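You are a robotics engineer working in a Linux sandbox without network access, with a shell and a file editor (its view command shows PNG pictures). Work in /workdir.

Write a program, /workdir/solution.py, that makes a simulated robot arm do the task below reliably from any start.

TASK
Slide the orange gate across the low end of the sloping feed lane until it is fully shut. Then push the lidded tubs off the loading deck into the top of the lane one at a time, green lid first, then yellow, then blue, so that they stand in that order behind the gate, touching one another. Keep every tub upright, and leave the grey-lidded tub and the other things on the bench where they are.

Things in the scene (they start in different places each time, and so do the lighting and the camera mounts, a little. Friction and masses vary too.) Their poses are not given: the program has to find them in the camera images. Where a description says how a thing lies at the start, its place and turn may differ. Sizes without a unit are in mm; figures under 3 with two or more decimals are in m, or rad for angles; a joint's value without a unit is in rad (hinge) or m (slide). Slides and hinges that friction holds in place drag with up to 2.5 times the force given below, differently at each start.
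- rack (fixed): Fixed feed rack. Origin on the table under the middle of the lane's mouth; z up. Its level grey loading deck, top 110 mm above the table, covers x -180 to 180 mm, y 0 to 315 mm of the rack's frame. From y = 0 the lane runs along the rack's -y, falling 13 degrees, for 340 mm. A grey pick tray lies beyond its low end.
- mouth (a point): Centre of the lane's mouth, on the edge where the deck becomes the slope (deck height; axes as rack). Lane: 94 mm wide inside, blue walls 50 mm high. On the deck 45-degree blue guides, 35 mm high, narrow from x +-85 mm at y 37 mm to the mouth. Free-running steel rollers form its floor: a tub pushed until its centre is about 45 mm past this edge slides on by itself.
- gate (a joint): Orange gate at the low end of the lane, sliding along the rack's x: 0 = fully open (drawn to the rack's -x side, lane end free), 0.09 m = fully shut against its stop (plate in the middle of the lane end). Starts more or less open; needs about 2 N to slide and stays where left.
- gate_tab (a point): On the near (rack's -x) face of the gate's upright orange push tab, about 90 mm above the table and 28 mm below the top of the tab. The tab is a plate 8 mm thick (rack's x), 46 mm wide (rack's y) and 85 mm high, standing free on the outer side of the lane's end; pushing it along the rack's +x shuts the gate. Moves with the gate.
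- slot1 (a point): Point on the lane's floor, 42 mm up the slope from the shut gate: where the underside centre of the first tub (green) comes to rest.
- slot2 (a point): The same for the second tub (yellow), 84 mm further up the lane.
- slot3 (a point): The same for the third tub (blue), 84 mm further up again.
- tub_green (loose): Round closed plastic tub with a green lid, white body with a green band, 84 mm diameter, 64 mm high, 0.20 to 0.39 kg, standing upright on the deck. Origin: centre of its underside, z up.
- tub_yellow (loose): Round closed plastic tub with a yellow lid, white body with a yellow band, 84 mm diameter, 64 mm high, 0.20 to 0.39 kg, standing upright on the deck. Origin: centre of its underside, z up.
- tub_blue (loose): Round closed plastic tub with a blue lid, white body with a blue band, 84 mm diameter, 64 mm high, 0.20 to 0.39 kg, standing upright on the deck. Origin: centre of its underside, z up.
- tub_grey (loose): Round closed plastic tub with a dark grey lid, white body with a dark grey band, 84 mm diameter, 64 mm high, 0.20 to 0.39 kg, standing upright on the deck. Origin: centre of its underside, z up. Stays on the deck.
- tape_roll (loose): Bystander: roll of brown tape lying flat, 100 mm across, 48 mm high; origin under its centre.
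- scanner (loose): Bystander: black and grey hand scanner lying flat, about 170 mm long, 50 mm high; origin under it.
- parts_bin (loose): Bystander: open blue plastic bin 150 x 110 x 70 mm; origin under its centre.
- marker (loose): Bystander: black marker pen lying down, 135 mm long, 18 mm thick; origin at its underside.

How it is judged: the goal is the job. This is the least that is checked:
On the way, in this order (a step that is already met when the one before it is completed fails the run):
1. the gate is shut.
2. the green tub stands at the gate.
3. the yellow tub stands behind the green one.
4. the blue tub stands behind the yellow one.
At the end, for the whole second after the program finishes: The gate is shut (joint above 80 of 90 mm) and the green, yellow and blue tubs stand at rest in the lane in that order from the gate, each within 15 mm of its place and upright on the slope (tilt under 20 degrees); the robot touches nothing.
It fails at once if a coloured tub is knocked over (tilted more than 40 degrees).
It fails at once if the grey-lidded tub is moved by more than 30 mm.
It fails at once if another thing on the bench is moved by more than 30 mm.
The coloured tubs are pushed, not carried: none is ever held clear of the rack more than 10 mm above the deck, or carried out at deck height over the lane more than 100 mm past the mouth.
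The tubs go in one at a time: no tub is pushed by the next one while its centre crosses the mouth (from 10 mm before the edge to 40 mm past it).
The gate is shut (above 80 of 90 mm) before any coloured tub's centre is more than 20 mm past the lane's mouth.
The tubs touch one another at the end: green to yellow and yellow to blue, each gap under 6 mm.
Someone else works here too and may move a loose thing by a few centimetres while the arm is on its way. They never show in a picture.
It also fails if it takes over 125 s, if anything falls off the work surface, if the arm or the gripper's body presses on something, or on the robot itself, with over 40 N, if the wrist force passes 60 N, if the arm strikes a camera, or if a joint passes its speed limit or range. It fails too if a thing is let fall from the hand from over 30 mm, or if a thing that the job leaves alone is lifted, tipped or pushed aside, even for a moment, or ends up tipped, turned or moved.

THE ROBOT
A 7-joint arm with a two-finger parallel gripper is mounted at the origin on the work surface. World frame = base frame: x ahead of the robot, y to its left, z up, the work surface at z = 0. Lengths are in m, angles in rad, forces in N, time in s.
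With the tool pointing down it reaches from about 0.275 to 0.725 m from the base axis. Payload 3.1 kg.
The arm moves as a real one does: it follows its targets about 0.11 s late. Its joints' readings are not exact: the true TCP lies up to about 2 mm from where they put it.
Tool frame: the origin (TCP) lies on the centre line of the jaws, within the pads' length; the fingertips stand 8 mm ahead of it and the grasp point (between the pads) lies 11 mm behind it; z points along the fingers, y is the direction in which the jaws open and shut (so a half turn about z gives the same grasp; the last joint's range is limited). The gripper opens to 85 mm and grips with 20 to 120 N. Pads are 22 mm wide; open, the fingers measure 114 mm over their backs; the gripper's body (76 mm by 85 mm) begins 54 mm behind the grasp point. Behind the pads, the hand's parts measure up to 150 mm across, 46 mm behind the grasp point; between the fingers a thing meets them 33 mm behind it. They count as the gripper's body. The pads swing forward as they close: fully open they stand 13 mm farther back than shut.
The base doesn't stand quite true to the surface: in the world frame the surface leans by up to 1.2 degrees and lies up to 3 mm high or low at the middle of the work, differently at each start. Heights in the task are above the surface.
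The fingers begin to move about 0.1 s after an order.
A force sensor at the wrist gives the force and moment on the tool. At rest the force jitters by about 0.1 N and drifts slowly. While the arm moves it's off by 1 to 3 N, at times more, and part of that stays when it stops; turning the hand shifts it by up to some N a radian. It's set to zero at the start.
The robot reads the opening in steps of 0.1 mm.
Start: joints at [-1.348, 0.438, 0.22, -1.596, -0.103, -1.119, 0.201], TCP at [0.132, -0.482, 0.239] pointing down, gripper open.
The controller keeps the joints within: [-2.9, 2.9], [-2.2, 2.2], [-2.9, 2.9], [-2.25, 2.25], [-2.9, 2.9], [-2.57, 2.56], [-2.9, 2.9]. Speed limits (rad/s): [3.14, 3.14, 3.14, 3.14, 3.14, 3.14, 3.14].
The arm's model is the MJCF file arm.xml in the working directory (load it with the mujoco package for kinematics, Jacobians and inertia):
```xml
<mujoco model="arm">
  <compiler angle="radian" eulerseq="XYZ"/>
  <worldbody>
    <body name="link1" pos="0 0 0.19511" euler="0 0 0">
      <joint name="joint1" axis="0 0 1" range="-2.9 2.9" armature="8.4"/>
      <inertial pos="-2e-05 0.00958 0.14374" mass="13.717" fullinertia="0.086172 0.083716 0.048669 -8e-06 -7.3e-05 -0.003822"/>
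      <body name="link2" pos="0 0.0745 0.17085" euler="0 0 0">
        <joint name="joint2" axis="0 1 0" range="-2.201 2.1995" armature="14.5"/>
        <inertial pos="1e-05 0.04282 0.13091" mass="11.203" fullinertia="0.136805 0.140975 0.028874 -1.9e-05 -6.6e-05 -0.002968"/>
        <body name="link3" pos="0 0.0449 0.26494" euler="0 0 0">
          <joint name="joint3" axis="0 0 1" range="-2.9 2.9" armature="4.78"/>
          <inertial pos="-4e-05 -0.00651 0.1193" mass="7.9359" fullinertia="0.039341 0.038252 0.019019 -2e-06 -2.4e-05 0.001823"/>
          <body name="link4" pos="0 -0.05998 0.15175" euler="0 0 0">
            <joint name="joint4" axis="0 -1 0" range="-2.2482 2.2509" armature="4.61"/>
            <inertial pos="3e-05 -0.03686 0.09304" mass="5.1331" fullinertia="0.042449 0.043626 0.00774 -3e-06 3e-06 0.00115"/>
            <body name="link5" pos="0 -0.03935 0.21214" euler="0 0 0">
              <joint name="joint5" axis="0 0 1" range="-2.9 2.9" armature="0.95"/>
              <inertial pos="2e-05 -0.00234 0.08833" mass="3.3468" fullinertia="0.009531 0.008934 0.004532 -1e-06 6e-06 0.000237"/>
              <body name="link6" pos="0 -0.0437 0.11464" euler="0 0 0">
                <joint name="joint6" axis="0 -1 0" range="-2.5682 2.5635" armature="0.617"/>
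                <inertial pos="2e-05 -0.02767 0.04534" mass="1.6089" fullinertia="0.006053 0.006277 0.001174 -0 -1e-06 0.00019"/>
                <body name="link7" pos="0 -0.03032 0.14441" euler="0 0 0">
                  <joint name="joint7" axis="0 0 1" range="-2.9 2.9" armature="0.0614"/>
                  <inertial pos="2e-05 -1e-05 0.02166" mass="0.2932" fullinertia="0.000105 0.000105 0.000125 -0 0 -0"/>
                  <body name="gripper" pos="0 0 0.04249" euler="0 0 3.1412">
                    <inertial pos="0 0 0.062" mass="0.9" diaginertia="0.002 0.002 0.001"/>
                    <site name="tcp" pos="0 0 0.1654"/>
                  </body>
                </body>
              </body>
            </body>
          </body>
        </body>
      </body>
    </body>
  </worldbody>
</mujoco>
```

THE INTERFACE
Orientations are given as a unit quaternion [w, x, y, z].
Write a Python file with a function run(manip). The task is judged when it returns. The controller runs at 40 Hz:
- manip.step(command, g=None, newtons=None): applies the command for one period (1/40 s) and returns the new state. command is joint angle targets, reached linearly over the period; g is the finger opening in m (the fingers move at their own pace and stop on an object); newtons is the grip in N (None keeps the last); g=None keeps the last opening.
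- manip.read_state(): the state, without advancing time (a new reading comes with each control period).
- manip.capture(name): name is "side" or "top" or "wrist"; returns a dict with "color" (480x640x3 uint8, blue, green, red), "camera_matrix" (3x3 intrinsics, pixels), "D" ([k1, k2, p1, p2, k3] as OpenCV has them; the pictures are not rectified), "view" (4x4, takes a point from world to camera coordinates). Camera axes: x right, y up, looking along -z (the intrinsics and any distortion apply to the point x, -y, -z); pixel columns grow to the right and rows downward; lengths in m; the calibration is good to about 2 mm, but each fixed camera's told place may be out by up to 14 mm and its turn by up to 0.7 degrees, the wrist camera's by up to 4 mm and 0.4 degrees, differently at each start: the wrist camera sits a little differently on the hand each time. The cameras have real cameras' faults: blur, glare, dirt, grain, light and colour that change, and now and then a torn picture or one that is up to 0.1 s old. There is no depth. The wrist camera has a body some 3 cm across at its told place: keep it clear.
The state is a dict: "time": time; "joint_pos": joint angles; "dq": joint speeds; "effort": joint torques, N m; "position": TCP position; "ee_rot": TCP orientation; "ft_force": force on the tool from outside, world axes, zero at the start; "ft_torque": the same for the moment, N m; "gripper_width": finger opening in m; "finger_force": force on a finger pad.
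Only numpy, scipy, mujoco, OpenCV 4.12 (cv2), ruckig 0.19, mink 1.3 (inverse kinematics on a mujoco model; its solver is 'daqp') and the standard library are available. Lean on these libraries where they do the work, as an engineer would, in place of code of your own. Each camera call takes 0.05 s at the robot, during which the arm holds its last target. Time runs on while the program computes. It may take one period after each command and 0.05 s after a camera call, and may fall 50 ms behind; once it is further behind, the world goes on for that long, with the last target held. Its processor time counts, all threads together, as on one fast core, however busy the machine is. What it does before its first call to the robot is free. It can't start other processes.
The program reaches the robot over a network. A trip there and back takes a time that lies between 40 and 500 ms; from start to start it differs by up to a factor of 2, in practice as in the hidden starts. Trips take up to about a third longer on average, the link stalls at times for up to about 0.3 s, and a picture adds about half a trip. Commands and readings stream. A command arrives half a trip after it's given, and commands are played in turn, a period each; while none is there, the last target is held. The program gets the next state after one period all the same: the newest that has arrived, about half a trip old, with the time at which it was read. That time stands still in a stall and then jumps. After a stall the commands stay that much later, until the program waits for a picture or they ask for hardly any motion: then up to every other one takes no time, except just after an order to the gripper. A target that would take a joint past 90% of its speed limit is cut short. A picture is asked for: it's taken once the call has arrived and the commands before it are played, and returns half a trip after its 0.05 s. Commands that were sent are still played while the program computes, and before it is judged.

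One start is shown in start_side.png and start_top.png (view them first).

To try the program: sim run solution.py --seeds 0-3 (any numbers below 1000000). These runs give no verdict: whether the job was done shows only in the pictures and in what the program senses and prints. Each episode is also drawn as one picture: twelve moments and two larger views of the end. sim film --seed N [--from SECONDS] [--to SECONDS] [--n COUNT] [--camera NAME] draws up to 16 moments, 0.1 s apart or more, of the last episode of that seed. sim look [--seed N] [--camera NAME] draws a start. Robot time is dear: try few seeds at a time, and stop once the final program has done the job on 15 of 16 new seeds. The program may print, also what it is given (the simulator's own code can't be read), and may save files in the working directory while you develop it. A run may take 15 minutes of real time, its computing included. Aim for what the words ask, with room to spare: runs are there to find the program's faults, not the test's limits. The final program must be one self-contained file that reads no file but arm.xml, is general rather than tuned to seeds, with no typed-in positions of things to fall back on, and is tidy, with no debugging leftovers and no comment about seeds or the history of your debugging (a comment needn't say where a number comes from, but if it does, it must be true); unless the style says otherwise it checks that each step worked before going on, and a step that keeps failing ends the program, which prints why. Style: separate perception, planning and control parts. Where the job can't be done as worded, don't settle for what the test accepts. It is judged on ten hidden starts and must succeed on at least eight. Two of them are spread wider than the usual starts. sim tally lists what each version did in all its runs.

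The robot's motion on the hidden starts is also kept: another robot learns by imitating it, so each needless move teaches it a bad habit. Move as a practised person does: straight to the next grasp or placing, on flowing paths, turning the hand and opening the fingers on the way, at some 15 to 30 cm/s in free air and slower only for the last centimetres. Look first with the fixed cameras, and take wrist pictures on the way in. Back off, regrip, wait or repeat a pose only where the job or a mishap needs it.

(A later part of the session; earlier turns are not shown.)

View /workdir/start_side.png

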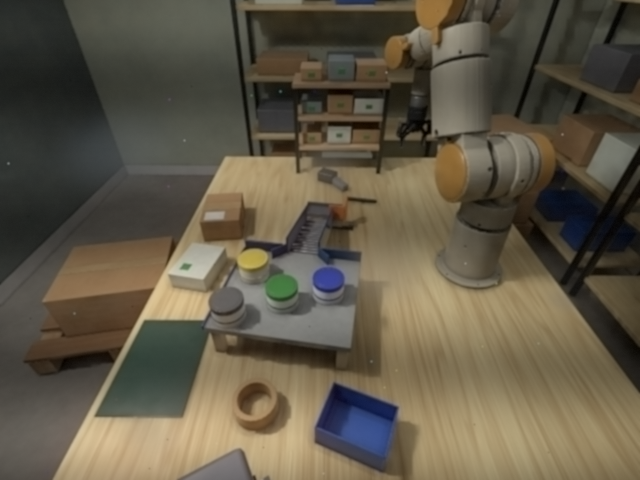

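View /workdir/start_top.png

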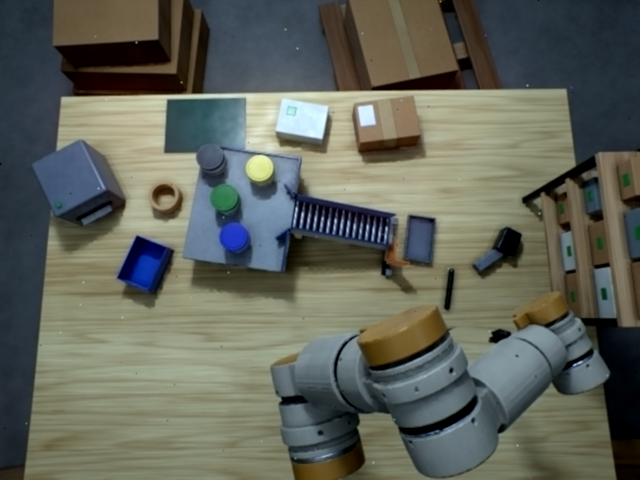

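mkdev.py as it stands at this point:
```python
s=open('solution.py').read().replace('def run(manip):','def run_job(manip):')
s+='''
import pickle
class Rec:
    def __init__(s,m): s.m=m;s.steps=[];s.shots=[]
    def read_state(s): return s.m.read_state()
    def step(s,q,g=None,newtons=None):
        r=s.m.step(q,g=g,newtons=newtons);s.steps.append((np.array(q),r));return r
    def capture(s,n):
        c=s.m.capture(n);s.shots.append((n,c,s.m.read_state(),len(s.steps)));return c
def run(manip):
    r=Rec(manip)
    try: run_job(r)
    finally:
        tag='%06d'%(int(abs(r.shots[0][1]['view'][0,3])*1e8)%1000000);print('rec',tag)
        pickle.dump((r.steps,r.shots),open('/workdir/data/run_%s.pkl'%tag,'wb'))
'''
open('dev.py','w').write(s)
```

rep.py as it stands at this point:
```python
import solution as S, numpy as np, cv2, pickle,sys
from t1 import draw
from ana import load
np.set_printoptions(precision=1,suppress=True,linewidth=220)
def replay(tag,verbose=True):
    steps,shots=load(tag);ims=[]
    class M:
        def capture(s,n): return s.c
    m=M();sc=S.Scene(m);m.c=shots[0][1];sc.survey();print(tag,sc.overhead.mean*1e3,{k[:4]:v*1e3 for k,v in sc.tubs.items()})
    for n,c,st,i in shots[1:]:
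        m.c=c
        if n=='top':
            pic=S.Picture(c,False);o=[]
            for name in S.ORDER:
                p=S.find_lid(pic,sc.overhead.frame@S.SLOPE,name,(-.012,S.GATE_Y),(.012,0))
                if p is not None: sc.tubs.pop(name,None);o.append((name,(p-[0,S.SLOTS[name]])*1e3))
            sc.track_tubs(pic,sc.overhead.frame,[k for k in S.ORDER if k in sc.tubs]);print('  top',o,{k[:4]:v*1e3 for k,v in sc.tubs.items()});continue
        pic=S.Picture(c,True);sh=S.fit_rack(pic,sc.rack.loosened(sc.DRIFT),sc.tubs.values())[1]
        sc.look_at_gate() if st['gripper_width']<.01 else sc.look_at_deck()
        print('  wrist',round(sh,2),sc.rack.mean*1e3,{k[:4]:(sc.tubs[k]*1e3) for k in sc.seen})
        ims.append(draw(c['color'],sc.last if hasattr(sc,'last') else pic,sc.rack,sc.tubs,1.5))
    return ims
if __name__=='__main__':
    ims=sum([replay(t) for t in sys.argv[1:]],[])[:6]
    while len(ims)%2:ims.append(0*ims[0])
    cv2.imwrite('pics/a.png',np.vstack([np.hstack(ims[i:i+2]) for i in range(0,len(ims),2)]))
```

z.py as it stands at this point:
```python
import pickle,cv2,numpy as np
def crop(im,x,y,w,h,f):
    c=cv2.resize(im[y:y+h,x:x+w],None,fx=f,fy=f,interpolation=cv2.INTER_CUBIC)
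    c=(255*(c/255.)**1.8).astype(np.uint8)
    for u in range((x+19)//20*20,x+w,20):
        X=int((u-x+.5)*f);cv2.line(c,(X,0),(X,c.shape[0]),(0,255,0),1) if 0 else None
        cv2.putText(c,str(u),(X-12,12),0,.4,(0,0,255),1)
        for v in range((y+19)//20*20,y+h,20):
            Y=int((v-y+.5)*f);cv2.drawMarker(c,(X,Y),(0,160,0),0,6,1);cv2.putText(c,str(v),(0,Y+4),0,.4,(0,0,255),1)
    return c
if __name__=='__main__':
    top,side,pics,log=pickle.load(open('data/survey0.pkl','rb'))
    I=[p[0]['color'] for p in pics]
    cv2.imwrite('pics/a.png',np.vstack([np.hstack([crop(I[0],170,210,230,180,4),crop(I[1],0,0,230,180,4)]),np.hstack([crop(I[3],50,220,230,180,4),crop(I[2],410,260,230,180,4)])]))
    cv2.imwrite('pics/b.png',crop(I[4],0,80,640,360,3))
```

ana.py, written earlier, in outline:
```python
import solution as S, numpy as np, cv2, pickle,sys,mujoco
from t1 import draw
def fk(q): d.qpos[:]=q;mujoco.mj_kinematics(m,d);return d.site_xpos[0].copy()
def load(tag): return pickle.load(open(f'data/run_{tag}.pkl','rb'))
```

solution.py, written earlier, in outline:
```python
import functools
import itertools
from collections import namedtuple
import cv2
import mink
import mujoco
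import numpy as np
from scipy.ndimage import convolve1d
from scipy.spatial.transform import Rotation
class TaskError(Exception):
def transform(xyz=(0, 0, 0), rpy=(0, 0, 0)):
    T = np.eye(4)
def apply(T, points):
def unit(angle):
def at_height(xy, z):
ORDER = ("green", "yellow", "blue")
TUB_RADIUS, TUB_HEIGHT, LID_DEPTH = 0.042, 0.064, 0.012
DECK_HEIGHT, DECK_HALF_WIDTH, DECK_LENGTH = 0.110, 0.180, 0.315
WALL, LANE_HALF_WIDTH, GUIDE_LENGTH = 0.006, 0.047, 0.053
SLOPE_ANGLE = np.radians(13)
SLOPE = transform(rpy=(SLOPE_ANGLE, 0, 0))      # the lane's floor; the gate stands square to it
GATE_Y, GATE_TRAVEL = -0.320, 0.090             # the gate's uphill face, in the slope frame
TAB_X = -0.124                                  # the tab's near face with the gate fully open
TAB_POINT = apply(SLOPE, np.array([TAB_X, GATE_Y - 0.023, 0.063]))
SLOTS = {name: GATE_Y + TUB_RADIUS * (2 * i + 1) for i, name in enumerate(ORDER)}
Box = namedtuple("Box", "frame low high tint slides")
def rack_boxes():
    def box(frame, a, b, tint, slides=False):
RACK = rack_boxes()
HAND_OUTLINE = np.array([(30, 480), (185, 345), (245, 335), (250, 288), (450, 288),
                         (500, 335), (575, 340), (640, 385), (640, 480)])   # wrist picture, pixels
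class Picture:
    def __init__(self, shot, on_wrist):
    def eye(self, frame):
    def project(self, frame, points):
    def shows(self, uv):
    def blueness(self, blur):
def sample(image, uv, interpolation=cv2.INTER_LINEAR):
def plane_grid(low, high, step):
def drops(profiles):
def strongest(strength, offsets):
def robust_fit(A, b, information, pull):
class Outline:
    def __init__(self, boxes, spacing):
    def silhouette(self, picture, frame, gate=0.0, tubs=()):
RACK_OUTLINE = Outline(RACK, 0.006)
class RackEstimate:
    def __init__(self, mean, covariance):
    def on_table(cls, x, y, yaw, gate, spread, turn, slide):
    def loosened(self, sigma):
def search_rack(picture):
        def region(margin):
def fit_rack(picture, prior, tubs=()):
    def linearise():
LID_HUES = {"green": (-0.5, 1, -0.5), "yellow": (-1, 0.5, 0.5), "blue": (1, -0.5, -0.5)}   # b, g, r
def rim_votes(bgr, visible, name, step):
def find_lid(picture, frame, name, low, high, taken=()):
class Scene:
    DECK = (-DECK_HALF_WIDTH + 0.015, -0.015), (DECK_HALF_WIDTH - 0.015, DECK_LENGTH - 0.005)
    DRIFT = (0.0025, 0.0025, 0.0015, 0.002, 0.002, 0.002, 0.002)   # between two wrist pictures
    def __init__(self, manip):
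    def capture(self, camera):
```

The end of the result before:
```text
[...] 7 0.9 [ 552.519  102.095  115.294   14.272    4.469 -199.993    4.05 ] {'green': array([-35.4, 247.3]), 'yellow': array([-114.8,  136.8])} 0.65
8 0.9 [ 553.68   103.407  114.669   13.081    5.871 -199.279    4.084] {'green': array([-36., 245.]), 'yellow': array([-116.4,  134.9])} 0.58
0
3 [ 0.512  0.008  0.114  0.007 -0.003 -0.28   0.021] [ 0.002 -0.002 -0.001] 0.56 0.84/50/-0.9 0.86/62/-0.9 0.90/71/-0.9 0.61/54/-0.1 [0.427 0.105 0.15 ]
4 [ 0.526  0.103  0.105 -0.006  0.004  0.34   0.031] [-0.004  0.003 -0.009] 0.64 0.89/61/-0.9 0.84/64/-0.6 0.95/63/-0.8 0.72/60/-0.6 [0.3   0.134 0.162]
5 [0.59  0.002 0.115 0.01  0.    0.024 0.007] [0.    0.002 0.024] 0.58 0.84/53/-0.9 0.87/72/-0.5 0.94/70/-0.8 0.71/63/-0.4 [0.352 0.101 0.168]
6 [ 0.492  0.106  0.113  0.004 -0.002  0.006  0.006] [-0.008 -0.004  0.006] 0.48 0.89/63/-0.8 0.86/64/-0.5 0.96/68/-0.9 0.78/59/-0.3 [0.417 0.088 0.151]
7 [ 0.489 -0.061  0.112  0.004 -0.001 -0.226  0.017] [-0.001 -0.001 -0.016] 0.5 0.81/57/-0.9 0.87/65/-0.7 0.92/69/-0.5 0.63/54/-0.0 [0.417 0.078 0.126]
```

```bash
cd /workdir; python mkdev.py; sim run dev.py --seeds 5,17,18,53
```

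```text
seed 5: ran (33.21 s, 0.4 s of it while the program computed)
  peaks (forces smoothed over 0.04 s; joint_speed as a share of its limit): {'wrist_N': 35.32, 'joint_speed': 0.46}
  printed:
    gate [ 0.55740388 -0.3701868   0.09599217] [ 0.56301662 -0.37060668  0.09792101  0.01870428]
    9.3 yellow False 1.03 {'green', 'blue', 'yellow'} {'green': array([ -6., 241.]), 'yellow': array([-59., 130.]), 'blue': array([ 80., 130.]), 'grey': array([122., 271.])}
    13.5 green True 0.25 {'green', 'grey'} {'green': array([ -7., 241.]), 'yellow': array([-115.,  120.]), 'blue': array([ 76., 133.]), 'grey': array([123., 269.])}
    20.3 yellow True 0.19 {'yellow'} {'yellow': array([-114.,  119.]), 'blue': array([ 76., 133.]), 'grey': array([123., 269.])}
    26.5 blue True 0.17 {'blue'} {'blue': array([ 76., 133.]), 'grey': array([123., 269.])}
    Done: the gate is shut and the green, yellow and blue tubs stand behind it.
    rec 173840
seed 17: ran (30.38 s, 0.42 s of it while the program computed)
  peaks (forces smoothed over 0.04 s; joint_speed as a share of its limit): {'wrist_N': 35.37, 'joint_speed': 0.49}
  printed:
    gate [ 0.5607378  -0.2993852   0.10082605] [ 0.56675734 -0.29914662  0.10245721  0.03057403]
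    9.2 green True 0.33 {'green', 'grey'} {'green': array([ 81., 159.]), 'yellow': array([-63., 131.]), 'blue': array([ -5., 255.]), 'grey': array([121., 276.])}
    16.4 yellow True 0.16 {'blue', 'yellow'} {'yellow': array([-74., 131.]), 'blue': array([-10., 260.]), 'grey': array([121., 276.])}
    22.8 blue True 0.24 {'blue', 'grey'} {'blue': array([-19., 249.]), 'grey': array([120., 260.])}
    Done: the gate is shut and the green, yellow and blue tubs stand behind it.
    rec 574939
seed 18: ran (34.64 s, 0.48 s of it while the program computed)
  peaks (forces smoothed over 0.04 s; joint_speed as a share of its limit): {'wrist_N': 20.96, 'joint_speed': 0.48}
  printed:
    gate [ 0.4900301  -0.26453224  0.10465094] [ 0.49139794 -0.26432914  0.10535517 -0.01446413]
    9.4 yellow False 0.97 {'green', 'yellow', 'blue'} {'green': array([108., 127.]), 'yellow': array([-37., 115.]), 'blue': array([ 15., 227.]), 'grey': array([123., 271.])}
    13.8 green True 0.19 {'green', 'grey', 'yellow', 'blue'} {'green': array([ 98., 126.]), 'yellow': array([-63., 129.]), 'blue': array([  9., 225.]), 'grey': array([123., 268.])}
    19.9 yellow True 0.15 {'yellow', 'blue'} {'yellow': array([-64., 127.]), 'blue': array([ 11., 224.]), 'grey': array([123., 268.])}
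    27.2 blue True 0.22 {'grey', 'blue'} {'blue': array([ 11., 225.]), 'grey': array([124., 270.])}
    Done: the gate is shut and the green, yellow and blue tubs stand behind it.
    rec 507434
seed 53: ran (30.83 s, 0.27 s of it while the program computed)
  peaks (forces smoothed over 0.04 s; joint_speed as a share of its limit): {'wrist_N': 34.56, 'joint_speed': 0.57}
  printed:
    gate [ 0.57212235 -0.26045317  0.10012523] [ 0.57711952 -0.2611633   0.10228062  0.1019025 ]
    9.6 green True 0.18 {'yellow', 'green', 'blue'} {'green': array([-79., 152.]), 'yellow': array([  3., 239.]), 'blue': array([107., 151.]), 'grey': array([128., 260.])}
    16.3 yellow True 0.23 {'yellow', 'grey'} {'yellow': array([  1., 240.]), 'blue': array([111., 149.]), 'grey': array([126., 264.])}
    23.4 blue True 0.43 {'grey', 'blue'} {'blue': array([103., 153.]), 'grey': array([122., 264.])}
    Done: the gate is shut and the green, yellow and blue tubs stand behind it.
    rec 811219
seed 5 drawn, picture: /workdir/pics/film_8_5.png
seed 17 drawn, picture: /workdir/pics/film_8_17.png
seed 18 drawn, picture: /workdir/pics/film_8_18.png
seed 53 drawn, picture: /workdir/pics/film_8_53.png
4 run
```

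```bash
cd /workdir; export OMP_NUM_THREADS=1; python rep.py 173840 507434 811219 >/tmp/o; python rep.py 574939 811219; cat /tmp/o; cp pics/a.png pics/b.png; python ana.py 811219 | tail -22; sim tally
```

View /workdir/pics/b.png

View /workdir/pics/a.png

```text
574939 [576.3  60.2 112.4   4.8  -1.4  42.4  13.6] {'gree': array([ 91. , 157.1]), 'yell': array([-63.4, 130.7]), 'blue': array([ -4.7, 255.4]), 'grey': array([124.9, 264.6])}
  wrist 0.84 [601.1  50.4 110.7   4.5   3.2  30.6  12.3] {}
  top [] {'gree': array([ 90.6, 157.4]), 'yell': array([-63.4, 130.7]), 'blue': array([ -4.7, 255.4]), 'grey': array([124.9, 264.6])}
  wrist 0.38 [599.1  51.2 107.4   1.1   4.3  31.   11.9] {'grey': array([120.8, 275.7]), 'gree': array([ 80.8, 159.3])}
  top [('green', array([0.1, 6.9]))] {'yell': array([-61.2, 129.3]), 'blue': array([ -4.7, 255.4]), 'grey': array([120.8, 275.7])}
  wrist 0.36 [600.   51.2 107.5   1.    3.   30.5  11.9] {'yell': array([-74.1, 130.8]), 'blue': array([-10.5, 260.2])}
  top [('green', array([-0.8,  8.3])), ('yellow', array([-0.6,  3.5]))] {'blue': array([ -5.1, 255.6]), 'grey': array([120.8, 275.7])}
  wrist 0.54 [600.8  55.7 108.5  -1.    5.1  28.2  12.3] {'blue': array([-18.6, 249. ]), 'grey': array([119.9, 260. ])}
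  top [('green', array([-0.4,  8.6])), ('yellow', array([0.3, 2.9])), ('blue', array([4. , 3.5]))] {'grey': array([119.9, 260. ])}
811219 [570.3  83.2 108.8  -2.   -5.5 113.    5.3] {'gree': array([-76.8, 146.2]), 'yell': array([  3.7, 234.1]), 'blue': array([111.2, 149. ]), 'grey': array([128. , 259.5])}
  wrist 0.78 [586.5  90.  109.8   2.9   6.6 101.9   0.3] {}
  top [] {'gree': array([-74.7, 144.3]), 'yell': array([  3.7, 234.1]), 'blue': array([110.7, 150.1]), 'grey': array([128. , 259.5])}
  wrist 0.81 [575.7  92.  107.3  -4.1   9.8 105.7   0.1] {'yell': array([  2.7, 239. ]), 'blue': array([106.7, 151.3]), 'gree': array([-79.4, 151.9])}
  top [('green', array([ 1.9, -0.8]))] {'yell': array([  2.7, 239. ]), 'blue': array([111.4, 149.4]), 'grey': array([128. , 259.5])}
  wrist 0.8 [574.7  93.5 108.2  -3.5  12.6 100.    0.6] {'yell': array([  1.2, 239.6]), 'grey': array([126.2, 263.9])}
  top [('green', array([ 2.2, -1.6])), ('yellow', array([ 0.9, -2.9]))] {'blue': array([112.6, 149.9]), 'grey': array([126.2, 263.9])}
  wrist 0.77 [583.   95.2 108.4  -2.3  16.3  96.4   0.8] {'blue': array([103. , 153.1]), 'grey': array([122.5, 263.7])}
  top [('green', array([ 2.2, -0.9])), ('yellow', array([ 0.8, -3.2])), ('blue', array([ 9.2, -5.1]))] {'grey': array([122.5, 263.7])}
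173840 [587.8 -23.9 110.1   7.    2.   21.9   8.2] {'gree': array([ -7.7, 241.6]), 'yell': array([-59. , 132.5]), 'blue': array([ 76.9, 132.8]), 'grey': array([121.8, 270.6])}
  wrist 0.89 [601.5 -21.5 107.3   7.8   3.   18.7   7.7] {}
  top [] {'gree': array([ -7.7, 241.6]), 'yell': array([-58.1, 132. ]), 'blue': array([ 76.9, 132.8]), 'grey': array([121.8, 270.6])}
  wrist 0.75 [591.8 -19.5 107.8  12.2   0.8  19.6   7.4] {'blue': array([ 79.7, 129.5]), 'gree': array([ -6.4, 241. ]), 'yell': array([-59. , 130.2])}
  top [] {'gree': array([ -6.4, 241. ]), 'yell': array([-115.5,  120.8]), 'blue': array([ 76.1, 133.2]), 'grey': array([121.8, 270.6])}
  wrist 0.82 [589.1 -14.3 108.3  12.6   1.8  19.4   7.4] {'grey': array([123.2, 269.3]), 'gree': array([ -7.5, 240.9])}
  top [('green', array([-0.6,  7.3]))] {'yell': array([-115.5,  120.8]), 'blue': array([ 76.1, 133.2]), 'grey': array([123.2, 269.3])}
  wrist 0.93 [585.7 -16.6 106.6  20.9   0.3  16.    7.1] {'yell': array([-114.1,  118.8])}
  top [('green', array([-2.6, 11.7])), ('yellow', array([-5.3,  5.3]))] {'blue': array([ 76.1, 133.2]), 'grey': array([123.2, 269.3])}
  wrist 0.57 [594.3 -15.3 108.7  22.5   0.2  16.3   7. ] {'blue': array([ 75.7, 132.8])}
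  top [('green', array([-2.1, 10.6])), ('yellow', array([-6.1,  5.6])), ('blue', array([4.7, 4.8]))] {'grey': array([123.2, 269.3])}
507434 [542.   89.9 106.2  -1.9  -1.3 -11.6  23.3] {'gree': array([ 97.5, 127.3]), 'yell': array([-40. , 114.1]), 'blue': array([  7. , 225.6]), 'grey': array([122.7, 271.3])}
  wrist 0.89 [541.4  83.4 112.   -0.3  -0.2 -14.5  17.9] {}
  top [] {'gree': array([ 97.5, 127.3]), 'yell': array([-40. , 114.1]), 'blue': array([  7. , 225.6]), 'grey': array([122.7, 271.3])}
  wrist 0.68 [535.5  86.2 111.1  -3.5  -4.3 -16.1  17.9] {'blue': array([ 14.9, 227.3]), 'gree': array([108.2, 126.9]), 'yell': array([-37.2, 114.8])}
  top [] {'gree': array([ 98.6, 129.3]), 'yell': array([-37.2, 114.8]), 'blue': array([ 14.9, 227.3]), 'grey': array([122.7, 271.3])}
  wrist 0.64 [538.   86.  117.1   5.5  -7.8 -20.2  18.1] {'grey': array([122.8, 268.3]), 'blue': array([  9.3, 224.9]), 'gree': array([ 97.8, 126.3]), 'yell': array([-63.5, 128.7])}
  top [('green', array([1.2, 5.6])), ('yellow', array([ -3. , -80.6]))] {'blue': array([  9.3, 224.9]), 'grey': array([122.8, 268.3])}
  wrist 0.85 [535.4  85.1 115.7   5.1 -10.1 -21.3  18.1] {'blue': array([ 10.8, 224.1])}
  top [('green', array([0.9, 6. ]))] {'blue': array([  8.1, 230.4]), 'grey': array([122.8, 268.3])}
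  top [('green', array([0.9, 6.4]))] {'blue': array([  7. , 227.2]), 'grey': array([122.8, 268.3])}
  top [('green', array([1.2, 6. ])), ('yellow', array([-0.2,  3.4]))] {'blue': array([  7.3, 226.6]), 'grey': array([122.8, 268.3])}
  wrist 0.87 [534.1  85.1 116.1   5.6 -10.6 -19.4  18.1] {'grey': array([124.2, 269.6]), 'blue': array([ 10.6, 224.8])}
  top [('green', array([0.5, 6.4])), ('yellow', array([-0.3,  3.1])), ('blue', array([-1.4,  2.2]))] {'grey': array([124.2, 269.6])}
811219 [570.3  83.2 108.8  -2.   -5.5 113.    5.3] {'gree': array([-76.8, 146.2]), 'yell': array([  3.7, 234.1]), 'blue': array([111.2, 149. ]), 'grey': array([128. , 259.5])}
  wrist 0.78 [586.5  90.  109.8   2.9   6.6 101.9   0.3] {}
  top [] {'gree': array([-74.7, 144.3]), 'yell': array([  3.7, 234.1]), 'blue': array([110.7, 150.1]), 'grey': array([128. , 259.5])}
  wrist 0.81 [575.7  92.  107.3  -4.1   9.8 105.7   0.1] {'blue': array([106.7, 151.3]), 'gree': array([-79.4, 151.9]), 'yell': array([  2.7, 239. ])}
  top [('green', array([ 1.9, -0.8]))] {'yell': array([  2.7, 239. ]), 'blue': array([111.4, 149.4]), 'grey': array([128. , 259.5])}
  wrist 0.8 [574.7  93.5 108.2  -3.5  12.6 100.    0.6] {'grey': array([126.2, 263.9]), 'yell': array([  1.2, 239.6])}
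  top [('green', array([ 2.2, -1.6])), ('yellow', array([ 0.9, -2.9]))] {'blue': array([112.6, 149.9]), 'grey': array([126.2, 263.9])}
  wrist 0.77 [583.   95.2 108.4  -2.3  16.3  96.4   0.8] {'grey': array([122.5, 263.7]), 'blue': array([103. , 153.1])}
  top [('green', array([ 2.2, -0.9])), ('yellow', array([ 0.8, -3.2])), ('blue', array([ 9.2, -5.1]))] {'grey': array([122.5, 263.7])}
5.45 [ 577.4 -261.1  102.3] [ 543.3 -263.7  100.7] [-6.8  3.7  0.8]
5.5 [ 578.1 -261.1  102.3] [ 548.8 -263.1  100.6] [-6.   3.6  0.5]
5.55 [ 578.8 -261.   102.3] [ 554.3 -262.5  100.5] [-6.6  4.3  1.4]
5.6 [ 579.4 -260.9  102.3] [ 559.6 -261.9  100.4] [-5.7  3.5  0.3]
5.65 [ 579.9 -260.9  102.3] [ 564.6 -261.3  100.3] [-4.7  3.   2.2]
5.67 [ 580.3 -260.8  102.3] [ 566.8 -261.1  100.3] [-5.4  3.4  2.9]
5.72 [ 580.6 -260.8  102.3] [ 570.6 -260.6  100.2] [-5.1  1.6  2.3]
5.78 [ 580.8 -260.8  102.3] [ 572.1 -260.5  100.1] [-11.3   0.6   8.5]
5.83 [ 580.7 -260.8  102.3] [ 572.1 -260.4  100.1] [-14.5   2.4  10.7]
5.88 [ 580.4 -260.8  102.3] [ 572.2 -260.4  100.2] [-17.3   2.8  11.6]
5.93 [ 579.3 -260.9  102.6] [ 572.2 -260.4  100.2] [-20.    3.9  13.7]
5.98 [ 577.3 -261.2  103.1] [ 572.2 -260.5  100.2] [-21.7   4.5  13.9]
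6.05 [ 574.3 -261.5  104.7] [ 572.2 -260.4  100.2] [-24.1   4.8  15.2]
6.11 [ 570.8 -261.8  108.1] [ 572.2 -260.5  100.2] [-26.4   5.3  16.7]
6.16 [ 567.4 -262.2  114. ] [ 572.2 -260.5  100.1] [-27.1   5.5  17.7]
6.2 [ 564.6 -262.5  122.5] [ 572.2 -260.5  100.1] [-28.2   5.8  18. ]
6.25 [ 562.4 -262.6  133.2] [ 572.2 -260.5  100.1] [-28.5   5.8  18.6]
6.26 [ 560.8 -262.1  144.8] [ 572.2 -260.5  100.1] [-28.6   5.9  18.8]
6.29 [ 559.3 -259.9  155.7] [ 572.2 -260.5  100.1] [-28.8   5.2  15.5]
6.34 [ 557.8 -255.3  164.8] [ 572.2 -260.6   99.4] [-24.1   3.1   5.7]
6.45 [ 556.4 -247.9  171.6] [ 571.7 -257.8   98.2] [-19.   11.2   3.4]
6.5 [ 555.  -238.   176.4] [ 571.4 -256.8   97.4] [-10.1   6.1  -1.9]
version 1, cap.py: 2 runs, on seeds 0-1; peak wrist force 0 N, highest fall 0 mm, largest shift of a thing to be left alone 0 mm
version 2, survey.py: 1 runs, on seeds 0; peak wrist force 2 N, highest fall 0 mm, largest shift of a thing to be left alone 0 mm
version 3, dev.py: 1 runs, on seeds 0; peak wrist force 27 N, highest fall 0 mm, largest shift of a thing to be left alone 0 mm
version 4, dev.py: 4 runs, on seeds 5,17-18,53; peak wrist force 35 N, highest fall 0 mm, largest shift of a thing to be left alone 0 mm
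The program as it stands hasn't run.
```

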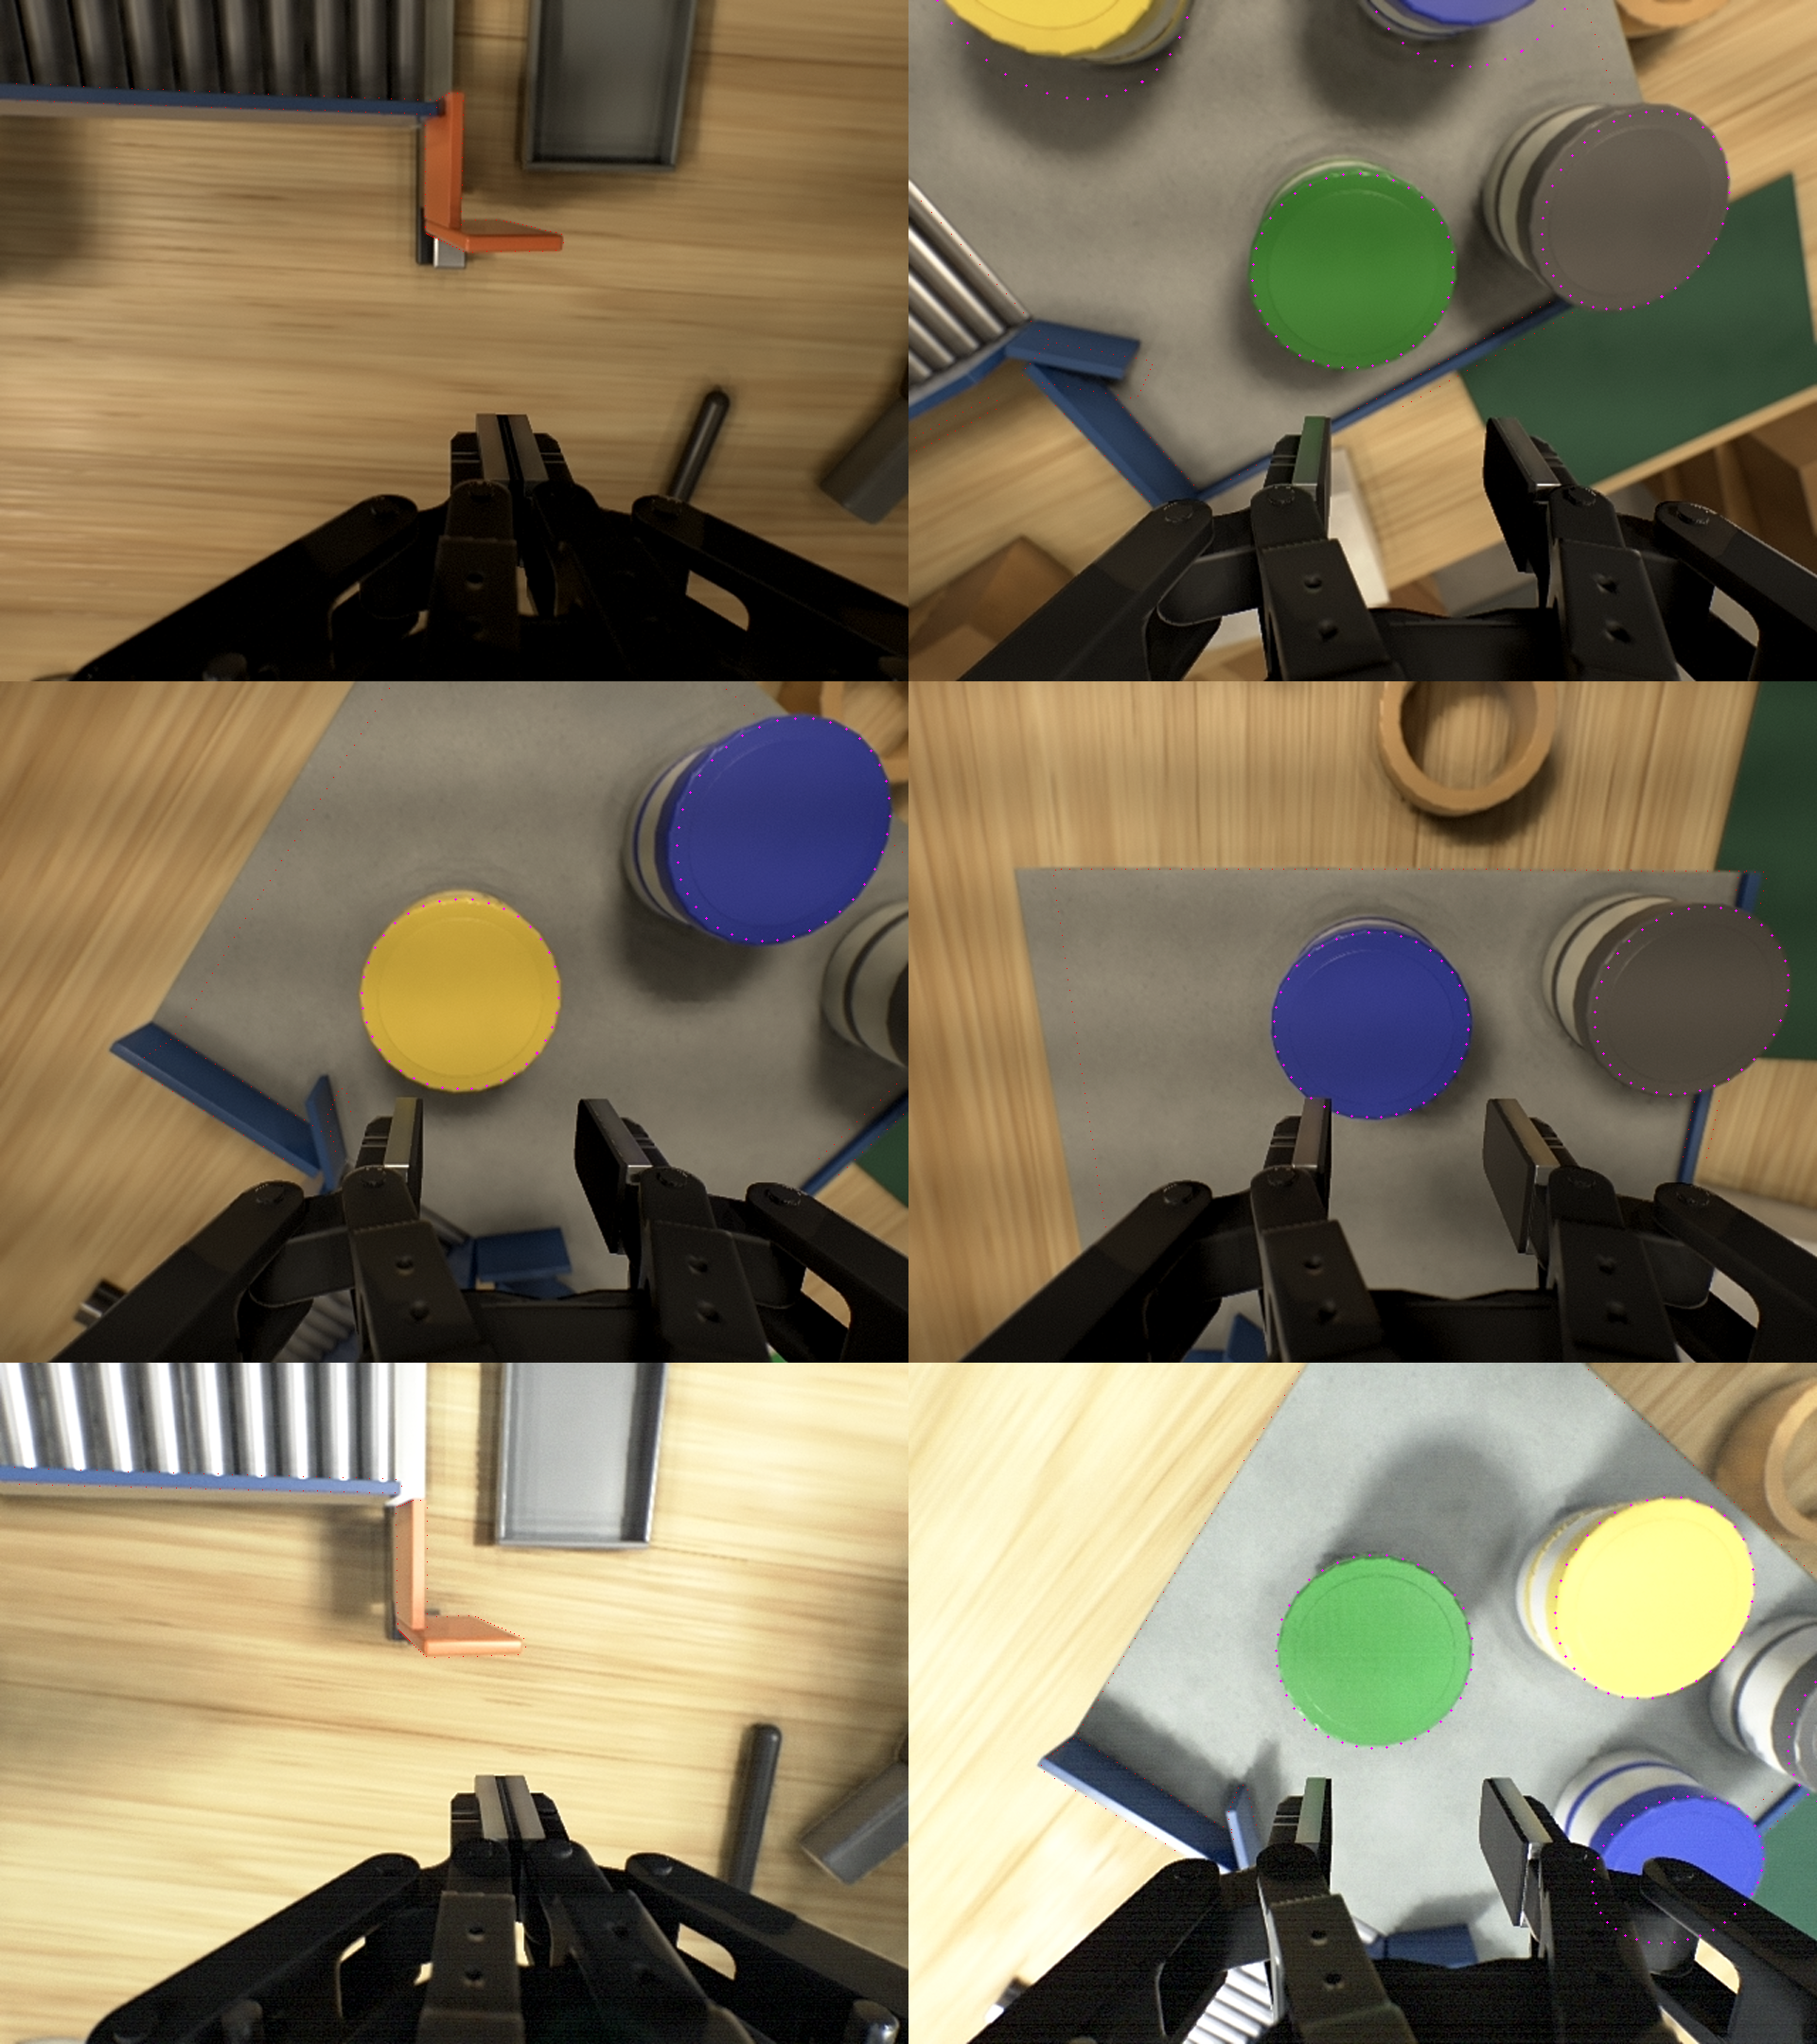

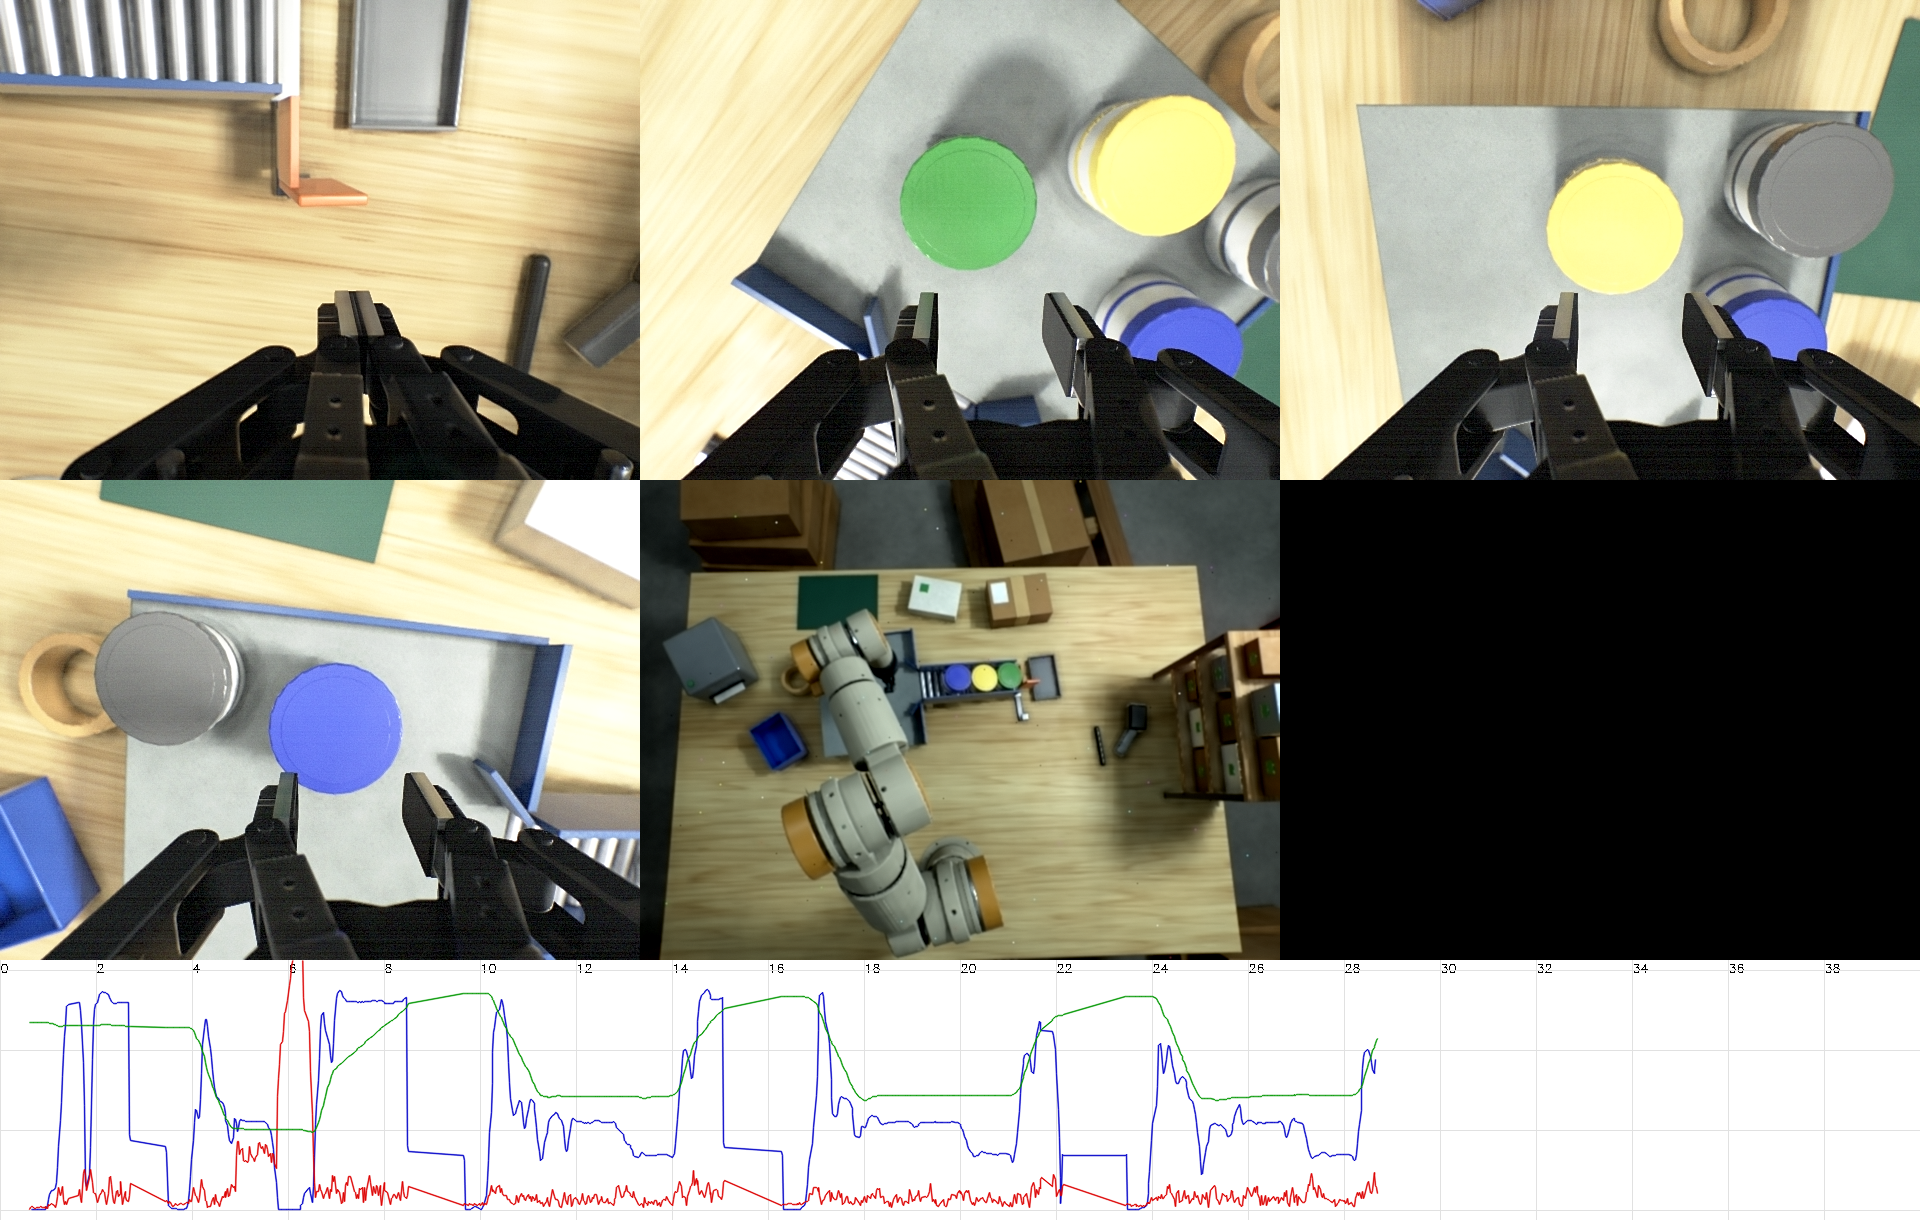

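```bash
cd /workdir; python - <<'E'
from z import *
from ana import load
tags=['779216','173840','574939','507434','811219']
c=[crop([s for s in load(t)[1] if s[0]=='wrist'][0][1]['color'],300,275,120,100,5) for t in tags]
sh=[s for s in load('507434')[1] if s[0]=='top']
c.append(cv2.resize(sh[-2][1]['color'][160:260,280:400],None,fx=5,fy=5,interpolation=cv2.INTER_CUBIC))
cv2.imwrite('pics/a.png',np.vstack([np.hstack(c[:3]),np.hstack(c[3:])]))
E
```

View /workdir/pics/a.png

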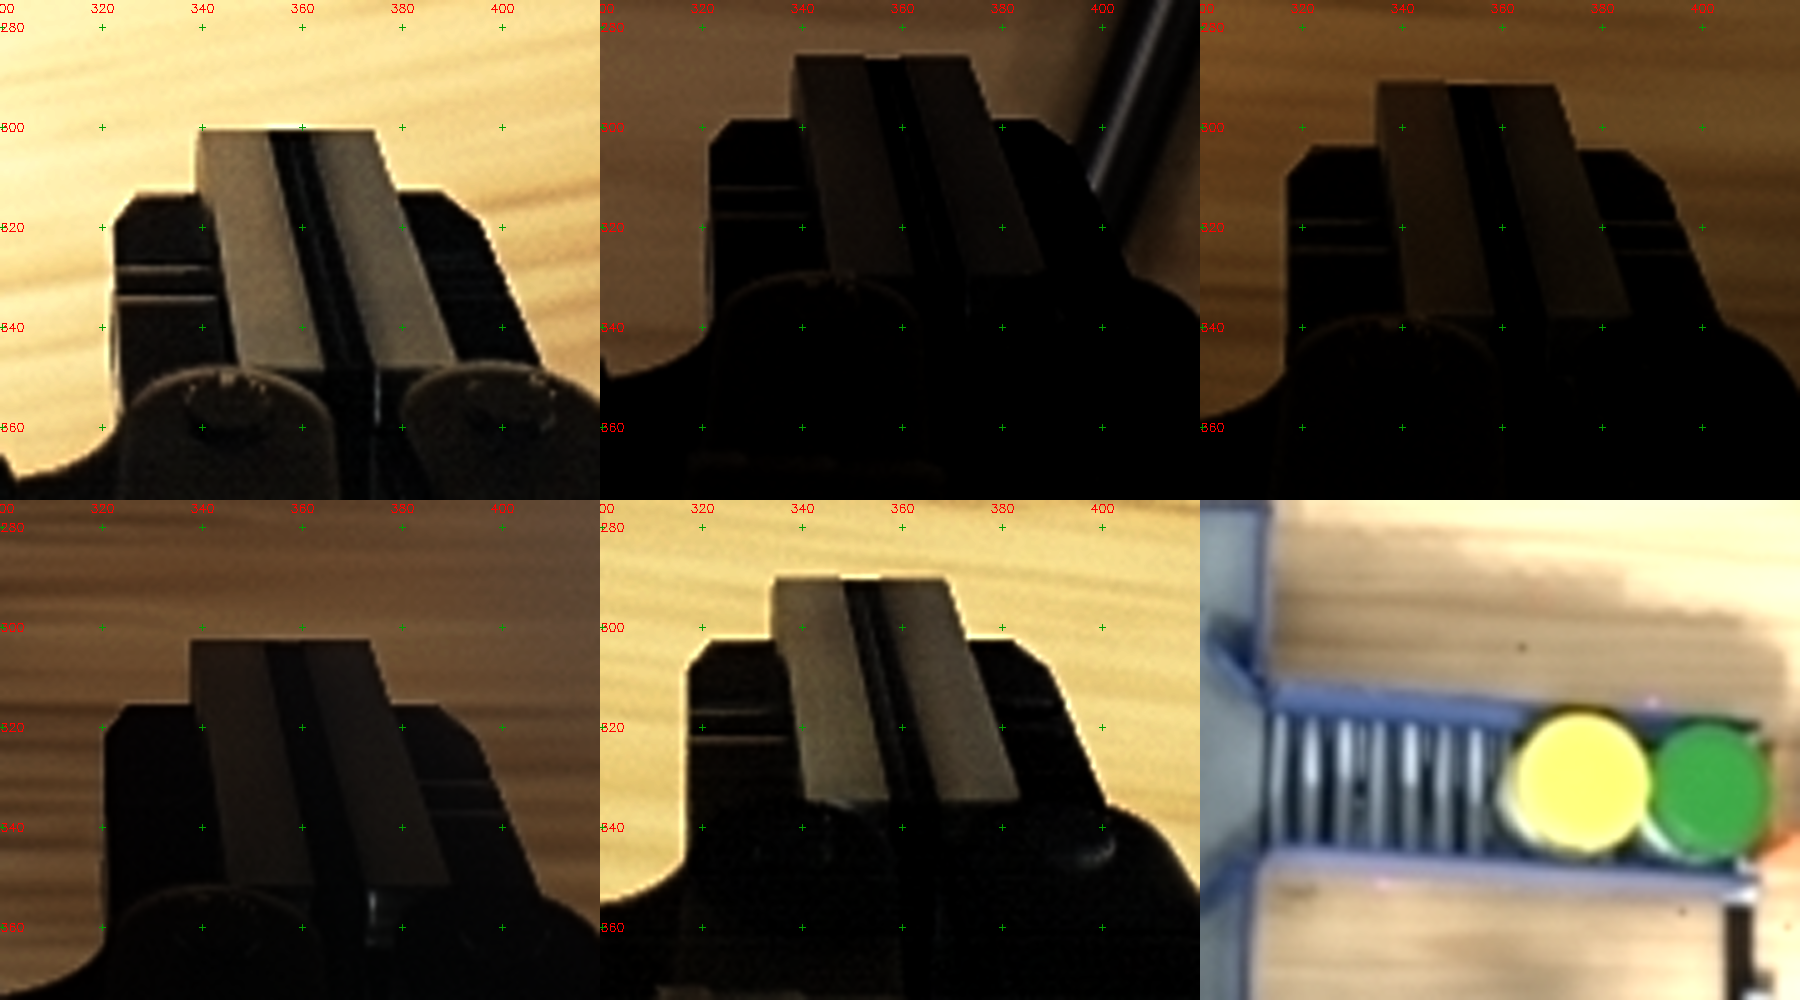

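```bash
cd /workdir; cat > bundle.py <<'E'
import solution as S, numpy as np, cv2, pickle,sys
from ana import load
from scipy.optimize import least_squares
np.set_printoptions(precision=1,suppress=True,linewidth=220)
O=S.RACK_OUTLINE
for tag in sys.argv[1:]:
    steps,shots=load(tag)
    class M:
        def capture(s,n): return shots[0][1]
    sc=S.Scene(M());sc.survey();obs=[];est=sc.rack
    for n,c,st,i in shots:
        if n!='wrist':continue
        pic=S.Picture(c,True);est,sh=S.fit_rack(pic,est.loosened([.006,.006,.003,.004,.004,.004,.002]),sc.tubs.values());print('   ',round(sh,2),est.mean*1e3)
        idx,uv,nr=O.silhouette(pic,est.frame,est.gate,sc.tubs.values());off=np.arange(-4,4.1,.5)
        o,cn=S.strongest(S.drops(S.sample(pic.blueness(.8),uv[:,None]+nr[:,None]*off[:,None]))*O.tint[idx,None],off);k=(cn>.025)&(abs(o)<2)&((O.slide[idx,0]==0)|(len(obs)==0))
        obs.append((pic,c['view'].copy(),idx[k],(uv+nr*o[:,None])[k],nr[k]))
        if len(obs)==1:g=est.gate
    x0=np.r_[est.mean[:6],g,np.zeros(6)];x0[2:5]=.11,0,0;sig=np.r_[.05,.05,.004,.01,.01,.1,.01,[.004]*3,[.004]*3]
    def res(x):
        r=[]
        for pic,V,idx,uv,nr in obs:
            pic.view=S.transform(x[7:10],x[10:13])@V
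            r.append(((pic.project(S.transform(x[:3],x[3:6]),O.points[idx]+x[6]*O.slide[idx])-uv)*nr).sum(1)/3)
        return np.r_[np.concatenate(r),(x-x0)/sig]
    r=least_squares(res,x0,x_scale=sig);x=r.x
    tip=S.apply(S.transform(x[7:10],x[10:13]),np.array([.0154,-.0198,-.1554]))
    print(tag,x[:7]*1e3,'mount',x[7:]*1e3,'rms px',3*r.fun[:-13].std().round(2),'tip px',312+393*tip[0]/-tip[2],242+392*tip[1]/tip[2])
E
OMP_NUM_THREADS=1 python bundle.py 779216 173840 574939 507434 811219
```

```text
    0.71 [ 558.7  100.4  110.2    0.6    2.3 -198.7    3.4]
    0.87 [ 551.2  103.2  114.9    8.9    3.9 -198.     3.5]
    0.76 [ 553.3  102.5  115.     8.1    5.8 -198.2    3.6]
    0.75 [ 557.8  104.5  115.     8.6    4.4 -198.9    3.5]
779216 [ 555.2  100.   116.5   18.     4.3 -196.9    3.3] mount [ 1.8  1.7 -0.2  4.5  8.1 -0.4] rms px 1.26 tip px 352.2720834594066 285.8002246168691
    0.9 [601.6 -21.5 106.6   8.2   3.1  18.5   7.6]
    0.84 [591.5 -19.8 107.2  15.5   0.4  17.5   7.4]
    0.82 [588.7 -14.3 107.8  16.7   0.5  17.8   7.3]
    0.93 [585.7 -16.8 106.5  22.5  -0.3  15.9   7.2]
    0.65 [595.4 -15.1 107.7  24.3   7.1  19.3   7.3]
173840 [590.9 -17.7 110.1  22.9  -5.2  36.6   6.9] mount [  4.1   5.   -1.9   0.2   8.1 -19.6] rms px 1.23 tip px 356.5184902743821 279.5685909673344
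    0.83 [601.3  50.3 110.9   5.    3.1  29.6  12.4]
    0.53 [584.   56.6 116.4  12.3   1.   31.5  12.5]
    0.84 [587.1  54.5 115.3  13.4  -5.5  28.6  12.4]
    0.89 [586.7  55.3 115.4  14.8  -4.4  26.4  12.4]
574939 [591.6  51.5 110.6  20.6  -3.8  44.5  12.3] mount [  1.1   3.2   4.9  -0.    4.6 -16.8] rms px 0.81 tip px 352.40665203778457 285.8681676407647
    0.89 [541.4  83.3 112.5  -0.   -0.4 -14.4  17.9]
    0.68 [535.7  86.3 111.7  -2.7  -5.1 -17.3  18. ]
    0.65 [538.1  86.1 117.7   3.1  -7.  -20.   18. ]
    0.89 [535.3  85.1 115.7   3.6 -11.9 -21.3  18. ]
    0.87 [534.   85.1 116.5   3.7 -13.  -18.2  18. ]
507434 [537.2  84.4 113.9  14.2  -8.9  -8.2  17.9] mount [ 3.4  3.3  0.9 -7.1  8.4 -9.6] rms px 1.0499999999999998 tip px 356.0123489743625 286.9657574723221
    0.79 [586.9  89.9 109.7   3.1   7.2 100.5   0.5]
    0.91 [575.1  91.6 107.3  -1.5  12.1 100.1   0.5]
    0.92 [573.8  93.1 107.3   1.3  13.9  94.6   0.6]
    0.78 [582.6  95.2 107.5   0.2  13.8  93.3   0.7]
811219 [580.3  89.4 111.3  11.2  19.5 106.2   0.7] mount [  0.2   5.4  -4.    2.    7.2 -10.2] rms px 0.8400000000000001 tip px 347.12492233799264 276.98302026510333
```

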